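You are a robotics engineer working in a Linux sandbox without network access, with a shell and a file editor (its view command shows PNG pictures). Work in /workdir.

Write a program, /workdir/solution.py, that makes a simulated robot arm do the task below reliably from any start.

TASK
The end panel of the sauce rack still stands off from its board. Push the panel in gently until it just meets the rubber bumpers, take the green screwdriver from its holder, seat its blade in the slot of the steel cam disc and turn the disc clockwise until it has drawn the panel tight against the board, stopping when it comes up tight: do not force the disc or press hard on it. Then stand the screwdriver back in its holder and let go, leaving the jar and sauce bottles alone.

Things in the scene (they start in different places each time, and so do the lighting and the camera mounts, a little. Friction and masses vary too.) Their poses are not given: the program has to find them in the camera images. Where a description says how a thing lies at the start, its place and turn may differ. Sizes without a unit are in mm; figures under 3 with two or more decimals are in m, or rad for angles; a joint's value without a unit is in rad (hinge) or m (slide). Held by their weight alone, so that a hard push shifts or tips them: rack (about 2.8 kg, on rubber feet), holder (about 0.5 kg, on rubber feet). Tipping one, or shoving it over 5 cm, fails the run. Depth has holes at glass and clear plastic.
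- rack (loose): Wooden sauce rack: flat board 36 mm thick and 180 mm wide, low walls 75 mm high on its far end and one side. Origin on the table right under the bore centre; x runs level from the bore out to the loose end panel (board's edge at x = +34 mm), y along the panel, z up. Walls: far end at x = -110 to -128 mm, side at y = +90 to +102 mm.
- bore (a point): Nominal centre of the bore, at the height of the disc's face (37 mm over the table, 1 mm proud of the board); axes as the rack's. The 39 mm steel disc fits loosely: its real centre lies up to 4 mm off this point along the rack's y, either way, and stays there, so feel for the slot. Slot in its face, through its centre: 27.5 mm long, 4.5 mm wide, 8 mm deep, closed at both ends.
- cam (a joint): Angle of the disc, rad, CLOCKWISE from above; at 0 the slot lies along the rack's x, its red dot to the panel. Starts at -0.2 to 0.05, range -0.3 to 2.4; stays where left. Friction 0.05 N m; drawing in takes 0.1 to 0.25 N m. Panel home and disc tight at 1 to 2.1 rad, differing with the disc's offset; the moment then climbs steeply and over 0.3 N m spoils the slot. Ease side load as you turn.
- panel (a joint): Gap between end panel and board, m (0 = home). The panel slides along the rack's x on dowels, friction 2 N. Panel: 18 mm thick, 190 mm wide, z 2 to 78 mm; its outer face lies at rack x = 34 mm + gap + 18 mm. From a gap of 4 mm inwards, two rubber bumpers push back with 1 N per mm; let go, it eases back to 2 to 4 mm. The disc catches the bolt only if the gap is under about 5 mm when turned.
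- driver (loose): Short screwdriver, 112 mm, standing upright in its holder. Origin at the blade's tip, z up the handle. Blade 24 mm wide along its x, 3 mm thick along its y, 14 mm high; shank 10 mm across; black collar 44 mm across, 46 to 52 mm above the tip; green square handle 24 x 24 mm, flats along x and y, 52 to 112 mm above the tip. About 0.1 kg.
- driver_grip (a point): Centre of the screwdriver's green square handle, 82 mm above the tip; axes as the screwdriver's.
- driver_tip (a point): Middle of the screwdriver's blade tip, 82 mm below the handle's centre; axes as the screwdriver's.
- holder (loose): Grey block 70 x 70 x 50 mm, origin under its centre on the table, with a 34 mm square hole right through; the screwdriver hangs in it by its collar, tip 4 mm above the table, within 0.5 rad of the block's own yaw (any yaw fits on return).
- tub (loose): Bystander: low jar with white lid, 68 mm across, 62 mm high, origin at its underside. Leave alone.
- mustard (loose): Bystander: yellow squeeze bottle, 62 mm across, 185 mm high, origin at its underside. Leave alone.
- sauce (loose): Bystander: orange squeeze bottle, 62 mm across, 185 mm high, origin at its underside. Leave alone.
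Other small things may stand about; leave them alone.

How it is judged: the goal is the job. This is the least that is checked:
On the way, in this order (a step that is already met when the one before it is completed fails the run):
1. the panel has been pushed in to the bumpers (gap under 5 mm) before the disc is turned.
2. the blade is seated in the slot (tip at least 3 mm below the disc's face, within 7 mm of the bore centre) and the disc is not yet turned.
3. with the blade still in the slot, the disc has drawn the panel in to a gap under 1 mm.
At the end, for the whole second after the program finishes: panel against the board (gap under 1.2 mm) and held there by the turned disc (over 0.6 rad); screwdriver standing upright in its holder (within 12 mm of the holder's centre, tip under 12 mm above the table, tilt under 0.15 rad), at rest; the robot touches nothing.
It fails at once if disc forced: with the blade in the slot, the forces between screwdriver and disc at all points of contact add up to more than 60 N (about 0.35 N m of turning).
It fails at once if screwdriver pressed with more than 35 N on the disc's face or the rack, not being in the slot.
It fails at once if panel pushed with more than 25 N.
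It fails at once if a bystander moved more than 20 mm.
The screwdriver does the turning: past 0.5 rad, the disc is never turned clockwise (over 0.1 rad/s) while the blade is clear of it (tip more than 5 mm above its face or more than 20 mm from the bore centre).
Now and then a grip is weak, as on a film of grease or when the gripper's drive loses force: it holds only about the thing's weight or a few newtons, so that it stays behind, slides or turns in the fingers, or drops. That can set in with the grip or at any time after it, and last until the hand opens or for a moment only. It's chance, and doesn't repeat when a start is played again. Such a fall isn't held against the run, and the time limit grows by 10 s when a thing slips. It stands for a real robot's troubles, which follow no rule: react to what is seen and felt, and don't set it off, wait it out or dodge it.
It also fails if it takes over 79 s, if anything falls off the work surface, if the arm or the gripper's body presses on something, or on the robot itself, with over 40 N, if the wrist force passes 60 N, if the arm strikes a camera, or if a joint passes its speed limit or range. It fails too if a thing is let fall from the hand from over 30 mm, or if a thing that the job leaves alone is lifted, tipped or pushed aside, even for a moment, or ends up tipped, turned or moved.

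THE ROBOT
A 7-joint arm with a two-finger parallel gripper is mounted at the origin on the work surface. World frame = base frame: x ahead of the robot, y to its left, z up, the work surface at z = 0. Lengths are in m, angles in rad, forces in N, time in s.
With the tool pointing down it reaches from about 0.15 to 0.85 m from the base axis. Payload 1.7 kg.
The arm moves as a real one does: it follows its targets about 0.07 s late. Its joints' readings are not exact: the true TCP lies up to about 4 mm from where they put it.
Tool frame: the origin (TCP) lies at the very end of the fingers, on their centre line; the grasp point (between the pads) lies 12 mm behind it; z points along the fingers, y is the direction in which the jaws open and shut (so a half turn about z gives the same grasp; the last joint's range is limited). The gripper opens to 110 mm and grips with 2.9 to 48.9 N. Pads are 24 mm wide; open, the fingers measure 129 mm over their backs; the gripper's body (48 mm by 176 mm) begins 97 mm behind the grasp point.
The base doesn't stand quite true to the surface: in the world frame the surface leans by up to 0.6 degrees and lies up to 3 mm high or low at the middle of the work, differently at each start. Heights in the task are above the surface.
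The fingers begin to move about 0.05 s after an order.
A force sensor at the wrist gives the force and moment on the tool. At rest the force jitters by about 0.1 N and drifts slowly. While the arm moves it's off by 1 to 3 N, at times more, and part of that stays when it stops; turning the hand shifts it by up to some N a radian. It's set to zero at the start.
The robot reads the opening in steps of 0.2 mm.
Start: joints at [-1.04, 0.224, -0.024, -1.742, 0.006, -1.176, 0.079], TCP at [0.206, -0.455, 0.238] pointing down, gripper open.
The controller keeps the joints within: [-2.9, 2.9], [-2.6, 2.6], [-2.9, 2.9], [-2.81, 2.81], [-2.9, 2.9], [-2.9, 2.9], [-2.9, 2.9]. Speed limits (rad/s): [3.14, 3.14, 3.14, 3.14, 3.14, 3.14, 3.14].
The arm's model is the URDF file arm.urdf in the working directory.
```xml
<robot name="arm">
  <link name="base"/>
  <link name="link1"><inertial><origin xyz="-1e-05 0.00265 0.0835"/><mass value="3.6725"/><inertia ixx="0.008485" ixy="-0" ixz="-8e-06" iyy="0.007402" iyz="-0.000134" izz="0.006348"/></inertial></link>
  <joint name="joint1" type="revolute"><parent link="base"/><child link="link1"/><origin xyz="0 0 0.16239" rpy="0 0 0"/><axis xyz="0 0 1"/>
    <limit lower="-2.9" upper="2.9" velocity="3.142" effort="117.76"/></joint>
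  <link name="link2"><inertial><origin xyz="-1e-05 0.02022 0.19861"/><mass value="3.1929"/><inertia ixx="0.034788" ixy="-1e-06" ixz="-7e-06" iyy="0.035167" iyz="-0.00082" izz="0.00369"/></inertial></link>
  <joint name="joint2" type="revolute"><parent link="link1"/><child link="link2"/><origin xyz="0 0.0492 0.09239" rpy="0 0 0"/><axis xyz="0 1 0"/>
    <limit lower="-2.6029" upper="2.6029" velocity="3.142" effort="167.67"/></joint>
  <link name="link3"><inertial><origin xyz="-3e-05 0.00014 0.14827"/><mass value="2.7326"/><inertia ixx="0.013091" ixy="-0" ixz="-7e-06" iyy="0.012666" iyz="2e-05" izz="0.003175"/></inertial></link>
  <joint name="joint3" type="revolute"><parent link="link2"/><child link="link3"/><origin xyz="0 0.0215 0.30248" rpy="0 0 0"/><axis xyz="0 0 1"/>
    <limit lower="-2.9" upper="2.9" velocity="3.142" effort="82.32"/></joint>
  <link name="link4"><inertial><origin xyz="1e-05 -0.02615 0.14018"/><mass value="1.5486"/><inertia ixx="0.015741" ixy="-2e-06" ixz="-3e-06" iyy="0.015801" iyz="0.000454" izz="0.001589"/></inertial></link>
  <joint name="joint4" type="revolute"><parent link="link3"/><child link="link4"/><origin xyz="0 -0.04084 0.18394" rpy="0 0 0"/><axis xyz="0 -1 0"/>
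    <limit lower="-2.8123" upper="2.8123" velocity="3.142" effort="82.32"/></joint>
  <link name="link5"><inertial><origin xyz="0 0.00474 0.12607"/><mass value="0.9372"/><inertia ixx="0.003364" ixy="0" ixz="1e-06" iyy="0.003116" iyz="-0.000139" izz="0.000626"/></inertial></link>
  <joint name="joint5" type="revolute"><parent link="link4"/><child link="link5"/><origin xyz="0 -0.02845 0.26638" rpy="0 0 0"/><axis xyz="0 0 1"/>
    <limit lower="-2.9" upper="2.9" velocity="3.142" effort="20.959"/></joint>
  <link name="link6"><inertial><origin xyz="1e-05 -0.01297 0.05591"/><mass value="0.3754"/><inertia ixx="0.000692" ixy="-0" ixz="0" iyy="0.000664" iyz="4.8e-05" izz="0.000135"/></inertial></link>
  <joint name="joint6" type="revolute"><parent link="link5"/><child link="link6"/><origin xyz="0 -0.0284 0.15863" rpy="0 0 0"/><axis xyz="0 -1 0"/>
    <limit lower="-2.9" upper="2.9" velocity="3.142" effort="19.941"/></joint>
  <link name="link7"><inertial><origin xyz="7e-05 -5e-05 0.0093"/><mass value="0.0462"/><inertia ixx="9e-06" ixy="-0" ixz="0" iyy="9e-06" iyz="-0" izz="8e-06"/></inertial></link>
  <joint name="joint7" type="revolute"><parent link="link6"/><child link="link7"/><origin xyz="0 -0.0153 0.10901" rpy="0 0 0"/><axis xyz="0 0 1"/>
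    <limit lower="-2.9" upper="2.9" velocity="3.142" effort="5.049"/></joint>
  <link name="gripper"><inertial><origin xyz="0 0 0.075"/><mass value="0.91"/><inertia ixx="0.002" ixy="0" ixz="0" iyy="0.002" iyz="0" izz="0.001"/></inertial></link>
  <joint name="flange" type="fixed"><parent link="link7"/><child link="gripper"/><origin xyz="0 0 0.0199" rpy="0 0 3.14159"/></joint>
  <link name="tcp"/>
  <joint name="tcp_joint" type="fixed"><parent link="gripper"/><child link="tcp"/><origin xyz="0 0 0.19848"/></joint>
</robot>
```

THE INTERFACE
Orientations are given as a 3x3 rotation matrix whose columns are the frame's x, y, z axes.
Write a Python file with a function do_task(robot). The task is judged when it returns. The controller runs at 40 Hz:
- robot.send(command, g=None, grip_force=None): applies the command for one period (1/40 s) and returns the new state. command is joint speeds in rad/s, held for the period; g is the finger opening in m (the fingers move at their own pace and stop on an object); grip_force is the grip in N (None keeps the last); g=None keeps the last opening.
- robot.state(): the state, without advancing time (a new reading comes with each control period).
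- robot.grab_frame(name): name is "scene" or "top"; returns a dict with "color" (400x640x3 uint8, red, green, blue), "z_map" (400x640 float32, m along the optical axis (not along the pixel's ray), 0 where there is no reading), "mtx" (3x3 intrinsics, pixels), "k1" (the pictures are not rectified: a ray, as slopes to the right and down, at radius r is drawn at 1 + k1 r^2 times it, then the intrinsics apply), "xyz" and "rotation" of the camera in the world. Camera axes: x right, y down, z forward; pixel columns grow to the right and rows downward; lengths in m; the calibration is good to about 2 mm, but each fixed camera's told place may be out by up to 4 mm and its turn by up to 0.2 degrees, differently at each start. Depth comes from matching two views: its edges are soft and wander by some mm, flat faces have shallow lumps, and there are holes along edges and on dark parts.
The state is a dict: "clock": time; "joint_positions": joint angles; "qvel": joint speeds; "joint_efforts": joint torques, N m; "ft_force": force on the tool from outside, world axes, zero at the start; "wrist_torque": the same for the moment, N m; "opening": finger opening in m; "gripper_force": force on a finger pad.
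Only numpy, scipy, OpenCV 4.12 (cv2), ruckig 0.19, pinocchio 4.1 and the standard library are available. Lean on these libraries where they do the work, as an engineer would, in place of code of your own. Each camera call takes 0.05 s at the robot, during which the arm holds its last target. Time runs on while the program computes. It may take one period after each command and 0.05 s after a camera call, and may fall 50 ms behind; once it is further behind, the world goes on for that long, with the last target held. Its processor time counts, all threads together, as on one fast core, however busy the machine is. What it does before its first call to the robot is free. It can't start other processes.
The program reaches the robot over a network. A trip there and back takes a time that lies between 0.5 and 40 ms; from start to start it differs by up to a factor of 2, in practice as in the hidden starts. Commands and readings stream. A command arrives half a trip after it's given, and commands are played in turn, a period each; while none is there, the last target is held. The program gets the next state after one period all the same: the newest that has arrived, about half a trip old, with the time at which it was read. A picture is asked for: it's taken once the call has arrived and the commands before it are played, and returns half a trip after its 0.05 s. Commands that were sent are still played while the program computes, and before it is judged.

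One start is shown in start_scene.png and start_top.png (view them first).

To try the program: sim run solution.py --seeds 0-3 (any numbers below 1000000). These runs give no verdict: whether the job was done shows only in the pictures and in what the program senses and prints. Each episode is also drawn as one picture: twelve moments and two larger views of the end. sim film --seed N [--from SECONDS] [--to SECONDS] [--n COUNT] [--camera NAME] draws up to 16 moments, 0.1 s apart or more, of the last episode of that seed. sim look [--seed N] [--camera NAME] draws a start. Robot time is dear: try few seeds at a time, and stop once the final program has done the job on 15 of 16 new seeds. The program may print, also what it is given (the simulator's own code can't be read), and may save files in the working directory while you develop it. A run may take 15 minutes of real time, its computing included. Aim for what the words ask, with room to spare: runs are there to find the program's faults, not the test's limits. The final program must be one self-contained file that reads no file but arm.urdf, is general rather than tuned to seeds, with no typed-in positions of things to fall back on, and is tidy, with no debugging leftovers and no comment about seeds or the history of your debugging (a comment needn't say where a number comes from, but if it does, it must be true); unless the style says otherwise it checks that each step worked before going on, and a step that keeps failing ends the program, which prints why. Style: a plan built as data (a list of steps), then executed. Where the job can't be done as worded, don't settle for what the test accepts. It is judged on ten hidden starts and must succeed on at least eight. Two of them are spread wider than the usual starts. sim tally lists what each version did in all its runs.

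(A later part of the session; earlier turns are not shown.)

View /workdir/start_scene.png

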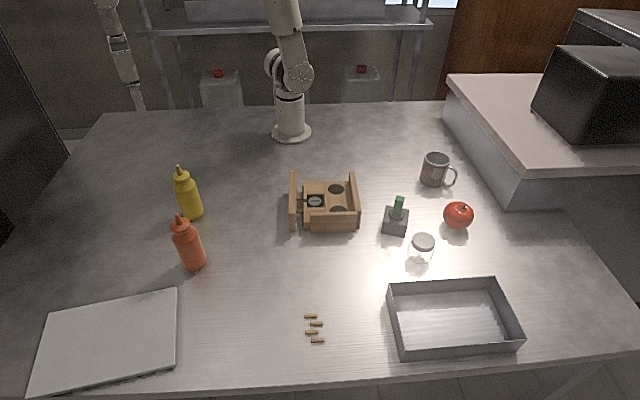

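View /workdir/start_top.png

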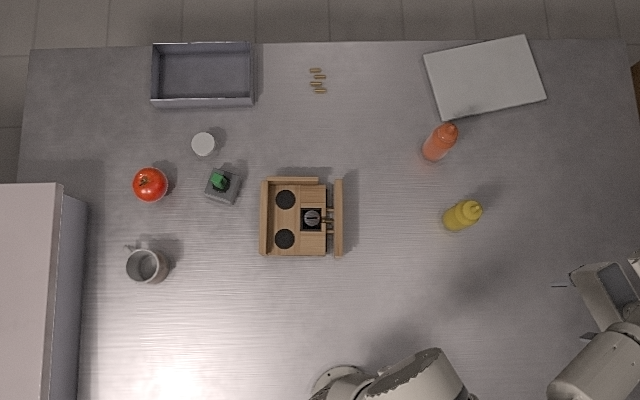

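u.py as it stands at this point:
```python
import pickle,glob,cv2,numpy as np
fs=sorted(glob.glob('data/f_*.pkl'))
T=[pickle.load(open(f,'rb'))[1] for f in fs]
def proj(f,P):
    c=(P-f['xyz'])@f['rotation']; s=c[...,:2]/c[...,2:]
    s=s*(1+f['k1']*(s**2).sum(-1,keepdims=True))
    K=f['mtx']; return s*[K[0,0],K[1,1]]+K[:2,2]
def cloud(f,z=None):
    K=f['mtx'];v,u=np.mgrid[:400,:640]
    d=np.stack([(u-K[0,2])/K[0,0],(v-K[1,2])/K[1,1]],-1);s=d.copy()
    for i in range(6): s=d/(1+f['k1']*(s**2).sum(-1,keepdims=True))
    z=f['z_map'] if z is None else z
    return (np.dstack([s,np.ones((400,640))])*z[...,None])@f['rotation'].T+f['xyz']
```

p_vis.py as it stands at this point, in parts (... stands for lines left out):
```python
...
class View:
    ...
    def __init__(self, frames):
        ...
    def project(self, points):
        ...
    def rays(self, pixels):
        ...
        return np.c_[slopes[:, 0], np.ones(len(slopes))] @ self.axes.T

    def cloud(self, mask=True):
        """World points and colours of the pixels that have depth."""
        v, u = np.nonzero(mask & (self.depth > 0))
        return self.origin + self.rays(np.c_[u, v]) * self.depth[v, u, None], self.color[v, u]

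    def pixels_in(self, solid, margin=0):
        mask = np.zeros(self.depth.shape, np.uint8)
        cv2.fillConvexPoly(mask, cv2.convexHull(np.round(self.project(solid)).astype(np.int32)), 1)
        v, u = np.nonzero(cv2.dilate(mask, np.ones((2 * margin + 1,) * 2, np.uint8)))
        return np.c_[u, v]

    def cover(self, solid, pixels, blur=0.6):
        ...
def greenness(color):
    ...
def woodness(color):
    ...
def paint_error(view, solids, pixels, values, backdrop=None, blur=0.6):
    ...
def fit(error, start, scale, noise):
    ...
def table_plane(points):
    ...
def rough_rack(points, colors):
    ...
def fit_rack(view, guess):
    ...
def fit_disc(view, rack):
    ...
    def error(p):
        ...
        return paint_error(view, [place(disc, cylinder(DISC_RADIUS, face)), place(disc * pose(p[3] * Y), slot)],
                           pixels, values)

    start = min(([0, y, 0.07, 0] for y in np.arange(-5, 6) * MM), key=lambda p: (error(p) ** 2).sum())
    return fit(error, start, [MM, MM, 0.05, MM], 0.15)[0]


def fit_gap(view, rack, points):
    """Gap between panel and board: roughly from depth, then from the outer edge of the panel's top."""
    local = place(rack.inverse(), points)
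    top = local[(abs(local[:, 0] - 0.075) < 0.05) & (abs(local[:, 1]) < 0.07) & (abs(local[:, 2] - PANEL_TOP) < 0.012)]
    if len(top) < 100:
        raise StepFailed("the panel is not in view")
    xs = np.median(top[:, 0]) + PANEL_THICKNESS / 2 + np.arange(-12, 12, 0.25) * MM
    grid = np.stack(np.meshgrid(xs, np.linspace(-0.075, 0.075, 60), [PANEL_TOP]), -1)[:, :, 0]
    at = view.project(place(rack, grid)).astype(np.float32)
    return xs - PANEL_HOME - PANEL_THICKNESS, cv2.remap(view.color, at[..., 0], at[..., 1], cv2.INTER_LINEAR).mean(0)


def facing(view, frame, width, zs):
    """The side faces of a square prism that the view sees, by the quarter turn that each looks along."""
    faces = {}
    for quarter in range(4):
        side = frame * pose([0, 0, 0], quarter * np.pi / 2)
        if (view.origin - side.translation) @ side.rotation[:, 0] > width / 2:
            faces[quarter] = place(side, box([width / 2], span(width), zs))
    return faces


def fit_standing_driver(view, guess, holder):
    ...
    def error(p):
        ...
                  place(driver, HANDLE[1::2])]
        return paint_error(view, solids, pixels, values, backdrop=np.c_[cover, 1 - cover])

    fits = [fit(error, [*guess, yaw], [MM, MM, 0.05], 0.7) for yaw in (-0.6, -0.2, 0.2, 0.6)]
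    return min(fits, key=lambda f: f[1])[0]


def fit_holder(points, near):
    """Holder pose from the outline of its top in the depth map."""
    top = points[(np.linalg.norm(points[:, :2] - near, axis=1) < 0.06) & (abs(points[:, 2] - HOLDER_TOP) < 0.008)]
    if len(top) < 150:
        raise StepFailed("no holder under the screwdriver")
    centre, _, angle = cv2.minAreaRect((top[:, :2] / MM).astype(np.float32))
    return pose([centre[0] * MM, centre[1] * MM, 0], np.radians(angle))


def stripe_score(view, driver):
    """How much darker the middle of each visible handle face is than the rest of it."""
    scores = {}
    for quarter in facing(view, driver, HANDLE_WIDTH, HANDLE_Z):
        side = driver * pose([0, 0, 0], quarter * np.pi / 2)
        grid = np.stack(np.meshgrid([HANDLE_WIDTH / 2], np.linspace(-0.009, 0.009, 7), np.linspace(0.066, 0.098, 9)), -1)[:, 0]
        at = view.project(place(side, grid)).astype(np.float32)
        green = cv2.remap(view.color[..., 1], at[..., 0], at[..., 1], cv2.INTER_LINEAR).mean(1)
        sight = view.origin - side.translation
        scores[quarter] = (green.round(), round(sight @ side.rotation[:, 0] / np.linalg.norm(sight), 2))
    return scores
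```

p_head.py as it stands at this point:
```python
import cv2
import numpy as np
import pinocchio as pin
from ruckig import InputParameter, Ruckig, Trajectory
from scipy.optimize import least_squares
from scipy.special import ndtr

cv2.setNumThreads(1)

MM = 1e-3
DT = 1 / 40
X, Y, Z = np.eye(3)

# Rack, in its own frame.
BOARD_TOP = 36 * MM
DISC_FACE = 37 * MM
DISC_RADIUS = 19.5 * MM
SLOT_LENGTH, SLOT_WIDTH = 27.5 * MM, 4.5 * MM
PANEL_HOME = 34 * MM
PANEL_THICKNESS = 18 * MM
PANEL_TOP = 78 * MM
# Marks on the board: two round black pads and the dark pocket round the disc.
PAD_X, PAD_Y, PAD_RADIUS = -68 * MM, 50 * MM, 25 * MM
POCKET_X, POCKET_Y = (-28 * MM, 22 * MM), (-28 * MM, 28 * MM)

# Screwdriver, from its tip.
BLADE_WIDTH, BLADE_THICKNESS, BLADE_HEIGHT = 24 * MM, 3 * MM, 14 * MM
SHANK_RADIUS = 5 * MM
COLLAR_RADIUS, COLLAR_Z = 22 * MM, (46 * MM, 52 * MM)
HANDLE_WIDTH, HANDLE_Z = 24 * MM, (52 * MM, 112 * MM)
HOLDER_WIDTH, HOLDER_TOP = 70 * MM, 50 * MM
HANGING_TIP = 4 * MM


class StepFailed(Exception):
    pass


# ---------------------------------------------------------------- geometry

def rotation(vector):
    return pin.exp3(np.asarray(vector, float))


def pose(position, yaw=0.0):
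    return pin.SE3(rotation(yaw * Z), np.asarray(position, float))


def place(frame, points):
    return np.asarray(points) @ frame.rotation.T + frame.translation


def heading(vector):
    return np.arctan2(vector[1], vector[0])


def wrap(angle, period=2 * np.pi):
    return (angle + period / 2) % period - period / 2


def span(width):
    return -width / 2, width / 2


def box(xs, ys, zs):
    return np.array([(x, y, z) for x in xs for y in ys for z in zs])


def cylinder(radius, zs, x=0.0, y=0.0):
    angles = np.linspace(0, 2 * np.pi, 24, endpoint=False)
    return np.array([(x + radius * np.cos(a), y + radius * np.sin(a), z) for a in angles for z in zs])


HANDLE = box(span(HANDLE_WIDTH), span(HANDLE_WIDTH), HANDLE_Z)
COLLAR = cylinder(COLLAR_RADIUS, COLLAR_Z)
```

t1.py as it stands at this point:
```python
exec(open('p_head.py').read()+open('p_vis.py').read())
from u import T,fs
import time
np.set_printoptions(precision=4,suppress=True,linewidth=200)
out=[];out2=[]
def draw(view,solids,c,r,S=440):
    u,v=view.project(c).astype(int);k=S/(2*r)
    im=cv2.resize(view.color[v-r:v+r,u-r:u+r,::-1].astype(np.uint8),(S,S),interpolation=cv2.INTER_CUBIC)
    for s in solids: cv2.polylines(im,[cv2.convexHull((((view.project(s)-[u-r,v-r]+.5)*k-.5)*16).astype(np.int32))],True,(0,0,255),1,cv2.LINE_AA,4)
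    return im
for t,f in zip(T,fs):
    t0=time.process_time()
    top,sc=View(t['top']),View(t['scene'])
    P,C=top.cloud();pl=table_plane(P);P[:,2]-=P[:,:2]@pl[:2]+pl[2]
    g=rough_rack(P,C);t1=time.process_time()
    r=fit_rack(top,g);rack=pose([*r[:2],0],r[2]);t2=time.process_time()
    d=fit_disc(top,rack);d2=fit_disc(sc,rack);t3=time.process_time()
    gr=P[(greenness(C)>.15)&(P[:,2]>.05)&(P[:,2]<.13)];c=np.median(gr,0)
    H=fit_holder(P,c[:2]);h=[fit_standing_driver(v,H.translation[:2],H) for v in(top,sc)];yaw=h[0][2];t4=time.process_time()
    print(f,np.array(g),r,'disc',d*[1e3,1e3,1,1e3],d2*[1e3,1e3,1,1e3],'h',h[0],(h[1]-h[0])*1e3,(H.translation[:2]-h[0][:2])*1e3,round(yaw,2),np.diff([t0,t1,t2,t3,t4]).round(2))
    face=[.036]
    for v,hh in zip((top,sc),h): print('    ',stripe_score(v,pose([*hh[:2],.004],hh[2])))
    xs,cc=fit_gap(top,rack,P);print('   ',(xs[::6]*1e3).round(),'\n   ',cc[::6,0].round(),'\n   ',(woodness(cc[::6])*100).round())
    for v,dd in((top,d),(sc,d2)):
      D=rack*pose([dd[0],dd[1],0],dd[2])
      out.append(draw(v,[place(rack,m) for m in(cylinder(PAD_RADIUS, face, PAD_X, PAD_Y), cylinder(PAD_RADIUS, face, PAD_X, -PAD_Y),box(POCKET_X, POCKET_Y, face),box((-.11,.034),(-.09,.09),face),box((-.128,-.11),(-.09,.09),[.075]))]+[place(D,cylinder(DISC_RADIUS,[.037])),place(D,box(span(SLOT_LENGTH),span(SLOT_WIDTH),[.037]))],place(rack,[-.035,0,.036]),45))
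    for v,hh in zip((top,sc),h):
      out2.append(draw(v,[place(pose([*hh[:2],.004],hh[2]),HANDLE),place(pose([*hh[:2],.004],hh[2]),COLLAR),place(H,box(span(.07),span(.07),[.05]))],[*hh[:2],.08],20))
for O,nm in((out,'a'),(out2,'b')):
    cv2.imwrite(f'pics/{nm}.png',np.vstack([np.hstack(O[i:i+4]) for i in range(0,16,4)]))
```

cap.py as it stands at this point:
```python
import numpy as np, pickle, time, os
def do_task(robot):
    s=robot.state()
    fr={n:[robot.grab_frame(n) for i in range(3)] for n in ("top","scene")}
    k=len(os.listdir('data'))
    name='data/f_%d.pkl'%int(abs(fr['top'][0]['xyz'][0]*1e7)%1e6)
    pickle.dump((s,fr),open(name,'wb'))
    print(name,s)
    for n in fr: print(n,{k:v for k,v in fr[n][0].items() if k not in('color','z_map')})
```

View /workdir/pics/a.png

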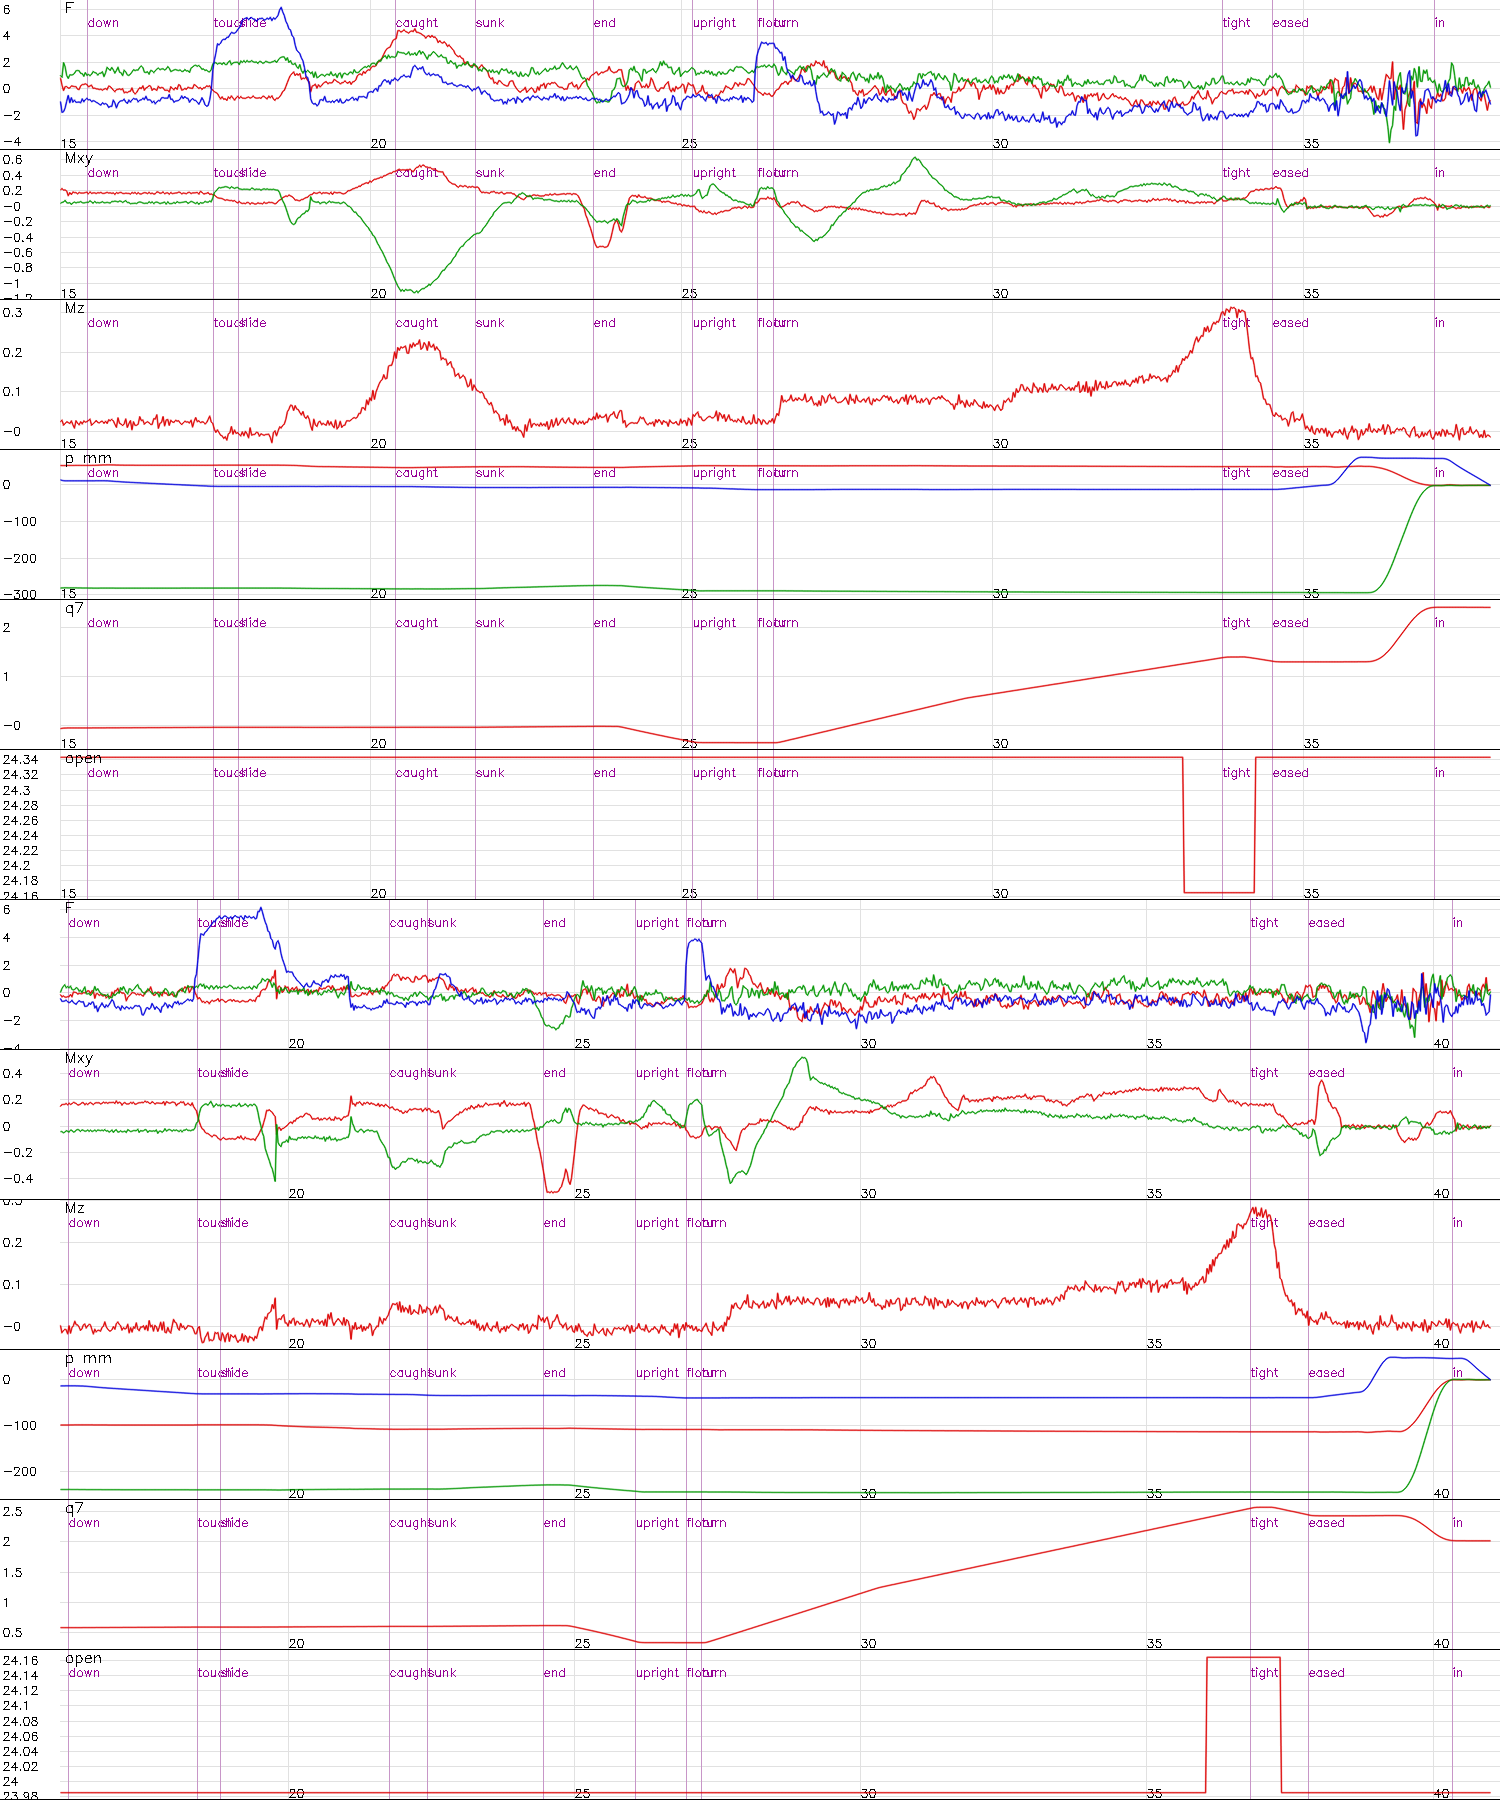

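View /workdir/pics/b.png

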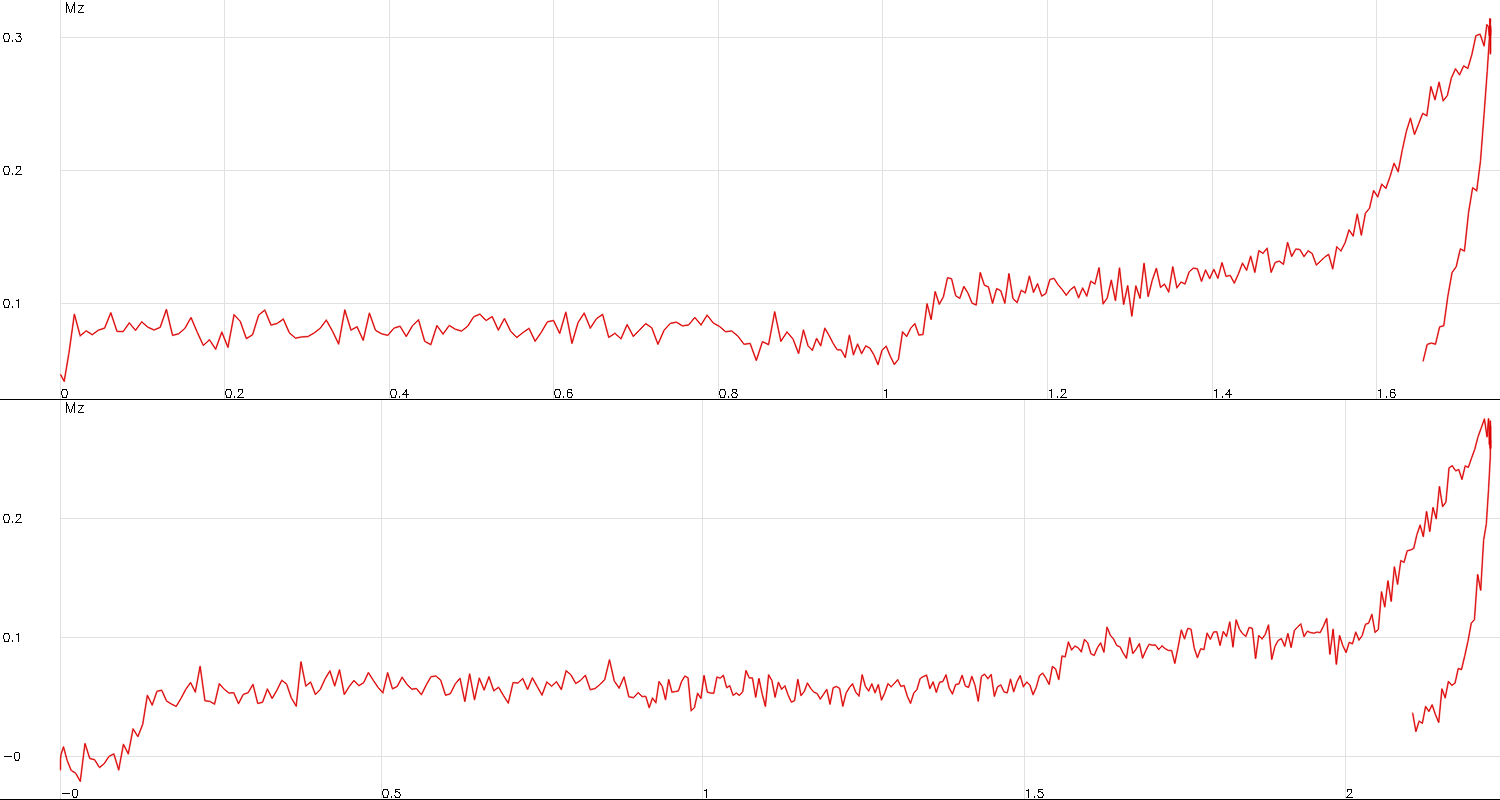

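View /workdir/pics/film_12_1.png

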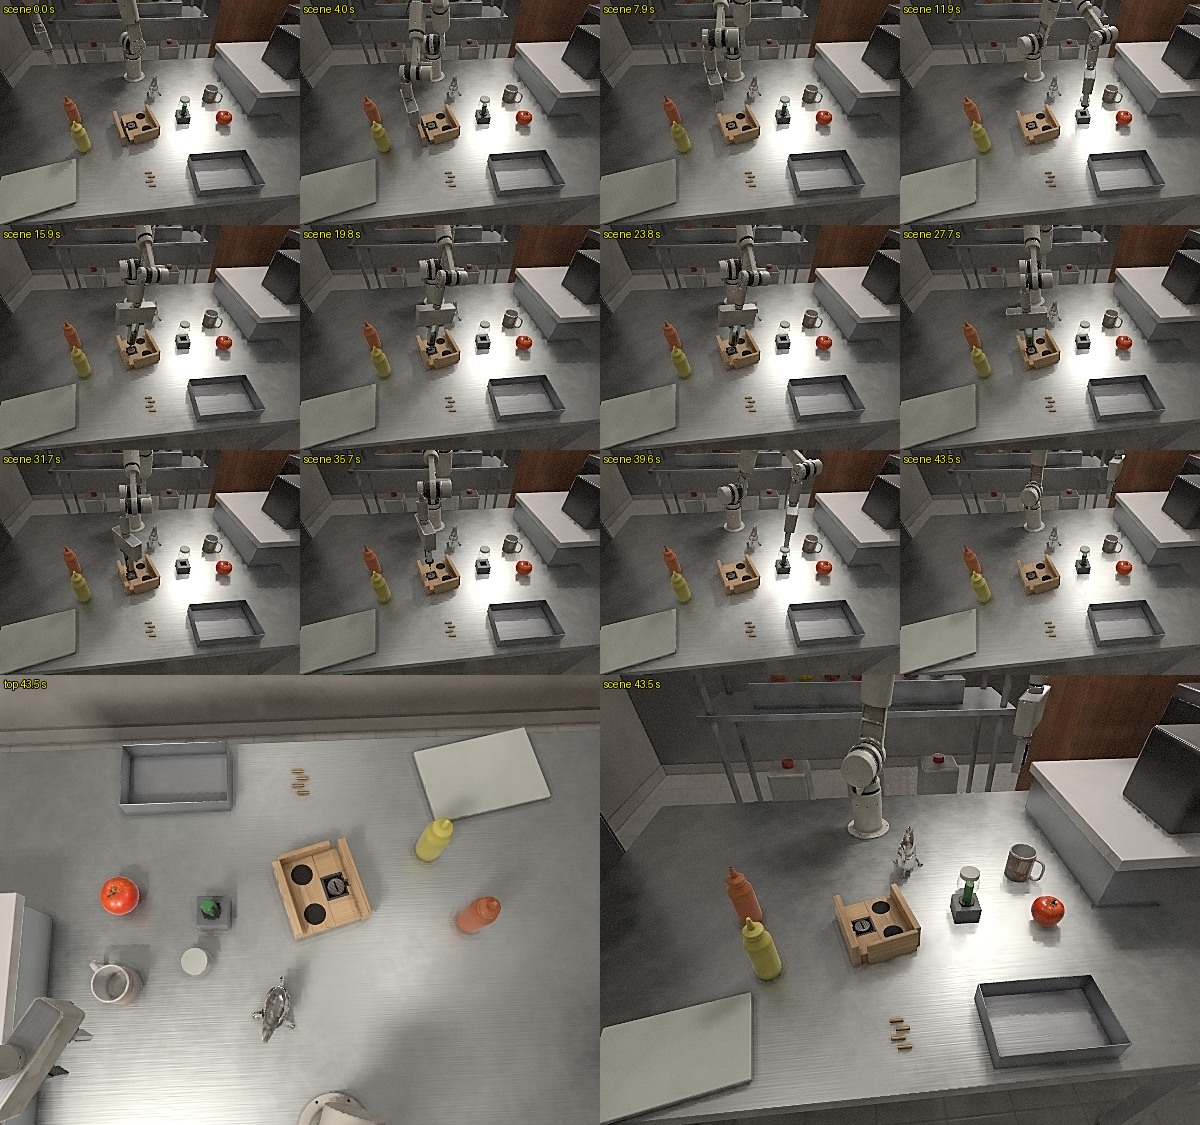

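```bash
cd /workdir; sed -i '/print(n,/d; s/print(name,s)/print(name)/' cap.py; sim run cap.py --seeds 8-31 | grep data/ | tr -d ' \n'; echo
python3 - <<'E'
s=open('p_vis.py').read()
a=s.index('def fit_gap');b=s.index('def facing')
s=s[:a]+'''def fit_gap(view, rack, points):
    """Gap between panel and board: roughly from depth, then from the outer edge of the panel's top."""
    local = place(rack.inverse(), points)
    top = local[(abs(local[:, 0] - 0.075) < 0.05) & (abs(local[:, 1]) < 0.07) & (abs(local[:, 2] - PANEL_TOP) < 0.012)]
    if len(top) < 100:
        raise StepFailed("the panel is not in view")
    xs = np.median(top[:, 0]) + PANEL_THICKNESS / 2 + np.arange(-5, 5, 0.2) * MM
    profile = view.sample(rack, xs, np.linspace(-0.075, 0.075, 60), [PANEL_TOP]).mean(0)
    return xs[np.linalg.norm(np.gradient(profile, axis=0), axis=1).argmax()] - PANEL_HOME - PANEL_THICKNESS


'''+s[b:]
s=s.replace('''    def pixels_in(''','''    def sample(self, frame, xs, ys, zs):
        """Colours on a flat grid of points, given by their coordinates in a frame; rows run along y."""
        grid = np.stack(np.meshgrid(xs, ys, zs), -1).reshape(len(ys), -1, 3)
        at = self.project(place(frame, grid)).astype(np.float32)
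        return cv2.remap(self.color, at[..., 0], at[..., 1], cv2.INTER_LINEAR)

    def pixels_in(''')
a=s.index('def facing')
s=s[:a]+'''def fit_holder(points, near):
    """Holder pose from the outline of its top in the depth map."""
    top = points[(np.linalg.norm(points[:, :2] - near, axis=1) < 0.056) & (abs(points[:, 2] - HOLDER_TOP) < 0.007)]
    if len(top) < 150:
        raise StepFailed("no holder under the screwdriver")
    centre, _, angle = cv2.minAreaRect((top[:, :2] / MM).astype(np.float32))
    return pose([centre[0] * MM, centre[1] * MM, 0], np.radians(angle))


def sides_in_view(view, driver):
    """The handle's sides that a view sees: quarter turns from the screwdriver's x, frame, and how squarely."""
    for quarter in range(4):
        side = driver * pose([0, 0, 0], quarter * np.pi / 2)
        sight = view.origin - place(side, [HANDLE_WIDTH / 2, 0, HANDLE_MIDDLE])
        squareness = sight @ side.rotation[:, 0] / np.linalg.norm(sight)
        if squareness > 0:
            yield quarter, side, squareness


def driver_solids(view, driver):
    """Collar and handle faces, back to front."""
    faces = [place(side, box([HANDLE_WIDTH / 2], span(HANDLE_WIDTH), HANDLE_Z))
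             for _, side, _ in sides_in_view(view, driver)]
    return [place(driver, COLLAR), *faces, place(driver, HANDLE[1::2])]


def shades(view, pixels):
    """Pixel colours, with shadows lifted and hue stressed."""
    values = np.sqrt(view.color[pixels[:, 1], pixels[:, 0]])
    return 2 * values - values.mean(1, keepdims=True)


def fit_hanging_driver(views, holder):
    """The screwdriver in its holder: its yaw (to a quarter turn) and its (x, y) as each view has it."""
    hanging = pose(holder.translation + HANGING_TIP * Z)
    scenes = []
    for view in views:
        pixels = view.pixels_in(place(hanging, HANDLE), margin=12)
        weights = np.maximum(greenness(view.color[pixels[:, 1], pixels[:, 0]]) - 0.04, 0)
        if weights.sum() < 1:
            continue
        ray = view.rays(weights @ pixels / weights.sum())[0]
        xy = (view.origin + ray * (HANGING_TIP + HANDLE_MIDDLE - view.origin[2]) / ray[2])[:2]
        pixels = view.pixels_in(place(pose([*xy, HANGING_TIP]), np.r_[HANDLE, COLLAR]), margin=4)
        block = pin.SE3(holder.rotation, np.r_[xy, 0])
        cover = view.cover(place(block, box(span(HOLDER_WIDTH), span(HOLDER_WIDTH), [HOLDER_TOP])), pixels)
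        scenes.append((view, xy, pixels, shades(view, pixels), np.c_[cover, 1 - cover]))

    def error(p):
        return np.concatenate([
            paint_error(view, driver_solids(view, pose([*xy, HANGING_TIP], p[0])), pixels, values, backdrop)
            for xy, (view, _, pixels, values, backdrop) in zip(p[1:].reshape(-1, 2), scenes)])

    places = np.ravel([scene[1] for scene in scenes])
    fits = [fit(error, [yaw, *places], [0.05] + [MM] * len(places), 0.7) for yaw in (-0.52, 0, 0.52)]
    best = min(fits, key=lambda f: f[1])[0]
    return best[0], best[1:].reshape(-1, 2)


def stripe_evidence(view, driver, faint):
    """Positive if the handle's dark stripes are on its y sides, as they are when the blade lies along x."""
    evidence = 0.0
    for quarter, side, squareness in sides_in_view(view, driver):
        green = view.sample(side, [HANDLE_WIDTH / 2], np.linspace(-0.009, 0.009, 7),
                            HANDLE_MIDDLE + np.linspace(-0.016, 0.016, 9))[..., 1].mean(1)
        dip = 1 - green[2:5].min() / min(green[:2].max(), green[5:].max())
        evidence += (1 if quarter % 2 else -1) * squareness * (np.clip(dip, 0, 0.3) - faint)
    return evidence


'''
open('p_vis.py','w').write(s)
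s=open('p_head.py').read()
s=s.replace("HOLDER_WIDTH,","HANDLE_MIDDLE = 82 * MM\nHOLDER_WIDTH,",1)
open('p_head.py','w').write(s)
E
cat > t1.py <<'E'
exec(open('p_head.py').read()+open('p_vis.py').read())
from u import T,fs
import time
np.set_printoptions(precision=3,suppress=True,linewidth=200)
out=[];out2=[]
def draw(view,solids,c,r,S=220):
    u,v=view.project(c).astype(int);k=S/(2*r)
    im=cv2.resize(view.color[v-r:v+r,u-r:u+r,::-1].astype(np.uint8),(S,S),interpolation=cv2.INTER_CUBIC)
    for s in solids: cv2.polylines(im,[cv2.convexHull((((view.project(s)-[u-r,v-r]+.5)*k-.5)*16).astype(np.int32))],True,(0,0,255),1,cv2.LINE_AA,4)
    return im
for t,f in zip(T,fs):
    t0=time.process_time()
    top,sc=View(t['top']),View(t['scene'])
    P,C=top.cloud();pl=table_plane(P);P[:,2]-=P[:,:2]@pl[:2]+pl[2]
    r=fit_rack(top,rough_rack(P,C));rack=pose([*r[:2],0],r[2]);d=fit_disc(top,rack);gap=fit_gap(top,rack,P)
    gr=P[(greenness(C)>.15)&(P[:,2]>.05)&(P[:,2]<.13)];c=np.median(gr,0)
    H=fit_holder(P,c[:2]);yaw,h=fit_hanging_driver([top,sc],H)
    ev=[stripe_evidence(v,pose([*x,.004],yaw),k) for v,x,k in zip((top,sc),h,(.1,.04))]
    if sum(ev)<0: yaw+=np.pi/2
    print(f[7:13],r,'disc',d*[1e3,1e3,1,1e3],'gap %.1f'%(gap*1e3),'h',h[0],((h[1]-h[0])*1e3).round(1),((H.translation[:2]-h[0])*1e3).round(1),'yaw %.2f'%wrap(yaw,np.pi),np.array(ev),'%.2f'%(time.process_time()-t0))
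    for v,hh in zip((top,sc),h):
      D=pose([*hh,.004],yaw)
      out2.append(draw(v,[place(D,HANDLE[1::2]),place(D,box([-.012,.012],[0,1e-4],[.112])),place(D,COLLAR)],[*hh,.08],18))
    D=rack*pose([d[0],d[1],0],d[2])
    out.append(draw(top,[place(D,cylinder(DISC_RADIUS,[.037])),place(D,box(span(SLOT_LENGTH),span(SLOT_WIDTH),[.037]))],place(rack,[0,0,.036]),13))
for O,nm in((out,'a'),(out2,'b')):
    cv2.imwrite(f'pics/{nm}.png',np.vstack([np.hstack(O[i:i+8]) for i in range(0,len(O)-7,8)]))
E
OMP_NUM_THREADS=1 python3 t1.py
```

View /workdir/pics/b.png

View /workdir/pics/a.png

```text
data/f_571481.pkldata/f_382324.pkldata/f_659299.pkldata/f_242587.pkldata/f_336672.pkldata/f_623495.pkldata/f_468183.pkldata/f_250961.pkldata/f_351861.pkldata/f_574476.pkldata/f_309253.pkldata/f_466515.pkldata/f_460423.pkldata/f_635549.pkldata/f_316069.pkldata/f_396850.pkldata/f_363741.pkldata/f_384404.pkldata/f_613227.pkldata/f_232868.pkldata/f_470269.pkldata/f_555134.pkldata/f_271838.pkldata/f_196584.pkl
136809 [ 0.431  0.03  -1.734] disc [0.417 3.001 0.076 0.151] gap 18.3 h [0.656 0.205] [-2.8  2.9] [3.3 1.1] yaw 0.74 [-0.028 -0.161] 0.43
196584 [ 0.615 -0.003 -1.587] disc [-0.408 -3.076  0.055 -0.619] gap 26.2 h [0.515 0.257] [-11.6  -1. ] [-1.3 -2.1] yaw -0.46 [-0.063 -0.026] 0.36
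232868 [ 0.441 -0.036 -1.679] disc [0.794 3.092 0.148 0.197] gap 21.3 h [0.484 0.39 ] [-4.7  4.3] [ 0.  -0.4] yaw -0.08 [0.073 0.077] 0.41
242587 [ 0.582 -0.078 -1.852] disc [-0.302  1.815  0.155  0.332] gap 19.3 h [0.321 0.4  ] [ 5.5 -3.2] [ 0.  -1.3] yaw -0.02 [0.063 0.026] 0.36
250961 [ 0.477 -0.054 -1.844] disc [ 0.67   0.834  0.106 -0.446] gap 21.5 h [0.38  0.227] [ 2.7 -2. ] [ 1.4 -0.2] yaw -0.27 [0.004 0.031] 0.38
271838 [ 0.527  0.026 -1.511] disc [-0.161  3.155 -0.035  0.128] gap 14.3 h [0.397 0.26 ] [8.3 1.4] [ 1.  -0.6] yaw -0.30 [0.039 0.031] 0.31
295248 [ 0.492  0.069 -1.815] disc [ 1.006  1.077  0.099 -0.004] gap 24.5 h [0.601 0.311] [-7.5  2.5] [-1.3 -0. ] yaw 0.07 [0.055 0.075] 0.34
298022 [ 0.551  0.032 -1.826] disc [-0.429  3.746  0.052 -0.404] gap 18.5 h [0.634 0.225] [-1.3  3.9] [1.1 0.7] yaw 0.09 [0.025 0.054] 0.45
309253 [ 0.543  0.093 -1.821] disc [-0.252 -0.144  0.105  0.088] gap 14.2 h [0.435 0.375] [3. 1.] [-1.9 -0.4] yaw 0.48 [-0.057 -0.136] 0.38
311249 [ 0.615 -0.048 -1.702] disc [-0.022  2.438  0.136  0.193] gap 24.3 h [0.423 0.257] [-2.6 -0.7] [-0.2  0.3] yaw -0.58 [-0.047  0.022] 0.40
316069 [ 0.563 -0.055 -1.478] disc [ 0.001 -0.357 -0.015 -0.133] gap 17.3 h [0.344 0.356] [-2.3  4.5] [1.4 1.3] yaw 0.44 [0.056 0.171] 0.42
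320439 [ 0.54  -0.024 -1.3  ] disc [-0.338 -2.008  0.062 -0.406] gap 21.4 h [0.49  0.265] [ 3.7 -7.6] [-0.9 -0.2] yaw -0.30 [0.058 0.029] 0.36
328679 [ 0.42   0.047 -1.522] disc [0.716 1.946 0.094 0.154] gap 19.7 h [0.561 0.312] [0.3 1.9] [-0.4  1.8] yaw -0.25 [0.071 0.012] 0.37
336672 [ 0.525  0.008 -1.764] disc [0.59  2.645 0.058 0.136] gap 22.2 h [0.545 0.217] [ 3.  -2.5] [-1.8 -0.7] yaw -0.45 [-0.047 -0.023] 0.33
351861 [ 0.554 -0.05  -1.663] disc [ 0.164 -1.022  0.02   0.306] gap 15.5 h [0.654 0.211] [2.3 5.7] [ 1.9 -0.9] yaw 0.59 [0.027 0.13 ] 0.38
363741 [ 0.579 -0.085 -1.572] disc [-0.215 -3.487  0.051 -0.028] gap 21.2 h [0.53  0.235] [ 1.1 -4.4] [0.3 1.5] yaw -1.01 [-0.033 -0.134] 0.44
372255 [ 0.502 -0.009 -1.862] disc [ 0.055  3.349 -0.064  0.264] gap 17.9 h [0.605 0.401] [-15.1   1.6] [1.6 1.6] yaw 0.92 [0.019 0.021] 0.46
382324 [ 0.489 -0.054 -1.404] disc [ 0.197 -0.028 -0.006  0.098] gap 23.8 h [0.525 0.233] [-7.   0.8] [ 0.4 -0.7] yaw -0.09 [0.053 0.023] 0.33
384404 [ 0.521  0.014 -1.648] disc [ 0.555 -3.438  0.062 -0.087] gap 20.2 h [0.621 0.328] [ 6.6 -2.9] [4.5 0.4] yaw 0.35 [0.035 0.139] 0.47
396850 [ 0.524  0.042 -1.808] disc [ 0.965 -2.035 -0.007  0.208] gap 12.9 h [0.528 0.276] [-5.9  5.9] [-2.5 -2.8] yaw -0.09 [-0.009  0.019] 0.38
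460423 [ 0.569 -0.094 -1.554] disc [-0.191 -2.166  0.101 -0.068] gap 21.0 h [0.464 0.299] [ 1.5 -0.3] [-2.1  0.1] yaw 0.92 [-0.022 -0.194] 0.31
466515 [ 0.499 -0.06  -1.831] disc [-0.147  2.933  0.07   0.267] gap 18.5 h [0.51  0.302] [-6.7 -1. ] [ 0.4 -0.7] yaw -0.09 [ 0.042 -0.015] 0.36
468183 [ 0.507  0.044 -1.35 ] disc [ 0.469  2.78   0.154 -0.267] gap 13.0 h [0.557 0.349] [ 1.  -1.4] [ 1.9 -0.2] yaw -0.00 [0.071 0.103] 0.38
470269 [ 0.655  0.067 -1.849] disc [ 0.935 -1.853  0.1   -0.054] gap 25.1 h [0.5   0.263] [-1.4  0.4] [ 0.2 -1.8] yaw -0.01 [0.014 0.025] 0.41
555134 [ 0.465 -0.117 -1.708] disc [ 0.469  0.74   0.106 -0.449] gap 24.1 h [0.594 0.376] [ 7.9 -2.5] [2.1 3.3] yaw 0.04 [0.077 0.031] 0.39
571481 [ 0.475  0.018 -1.397] disc [-0.196 -0.903  0.124 -0.547] gap 14.9 h [0.369 0.232] [6.  0.2] [-1.9 -2.2] yaw -0.46 [0.033 0.019] 0.30
574476 [ 0.547 -0.085 -1.651] disc [ 0.201 -2.41   0.108 -0.518] gap 23.1 h [0.362 0.313] [ 3.6 -3.4] [-0.6  1.9] yaw -1.53 [-0.001 -0.001] 0.37
613227 [ 0.605  0.02  -1.446] disc [-0.95  -2.342  0.051 -0.115] gap 14.0 h [0.345 0.313] [9.7 0.4] [-1.8  0.1] yaw -0.14 [0.038 0.025] 0.44
623495 [ 0.61  -0.023 -1.714] disc [ 0.644  0.646  0.201 -0.226] gap 25.2 h [0.633 0.321] [-4.3 -1.1] [0.6 1.7] yaw -0.61 [-0.053 -0.024] 0.32
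numpy/_core/fromnumeric.py:3860: RuntimeWarning: Mean of empty slice.
  return _methods._mean(a, axis=axis, dtype=dtype,
numpy/_core/_methods.py:136: RuntimeWarning: invalid value encountered in divide
  ret = um.true_divide(
Traceback (most recent call last):
  File "/workdir/t1.py", line 17, in <module>
    H=fit_holder(P,c[:2]);yaw,h=fit_hanging_driver([top,sc],H)
  File "<string>", line 249, in fit_holder
StepFailed: no holder under the screwdriver
```

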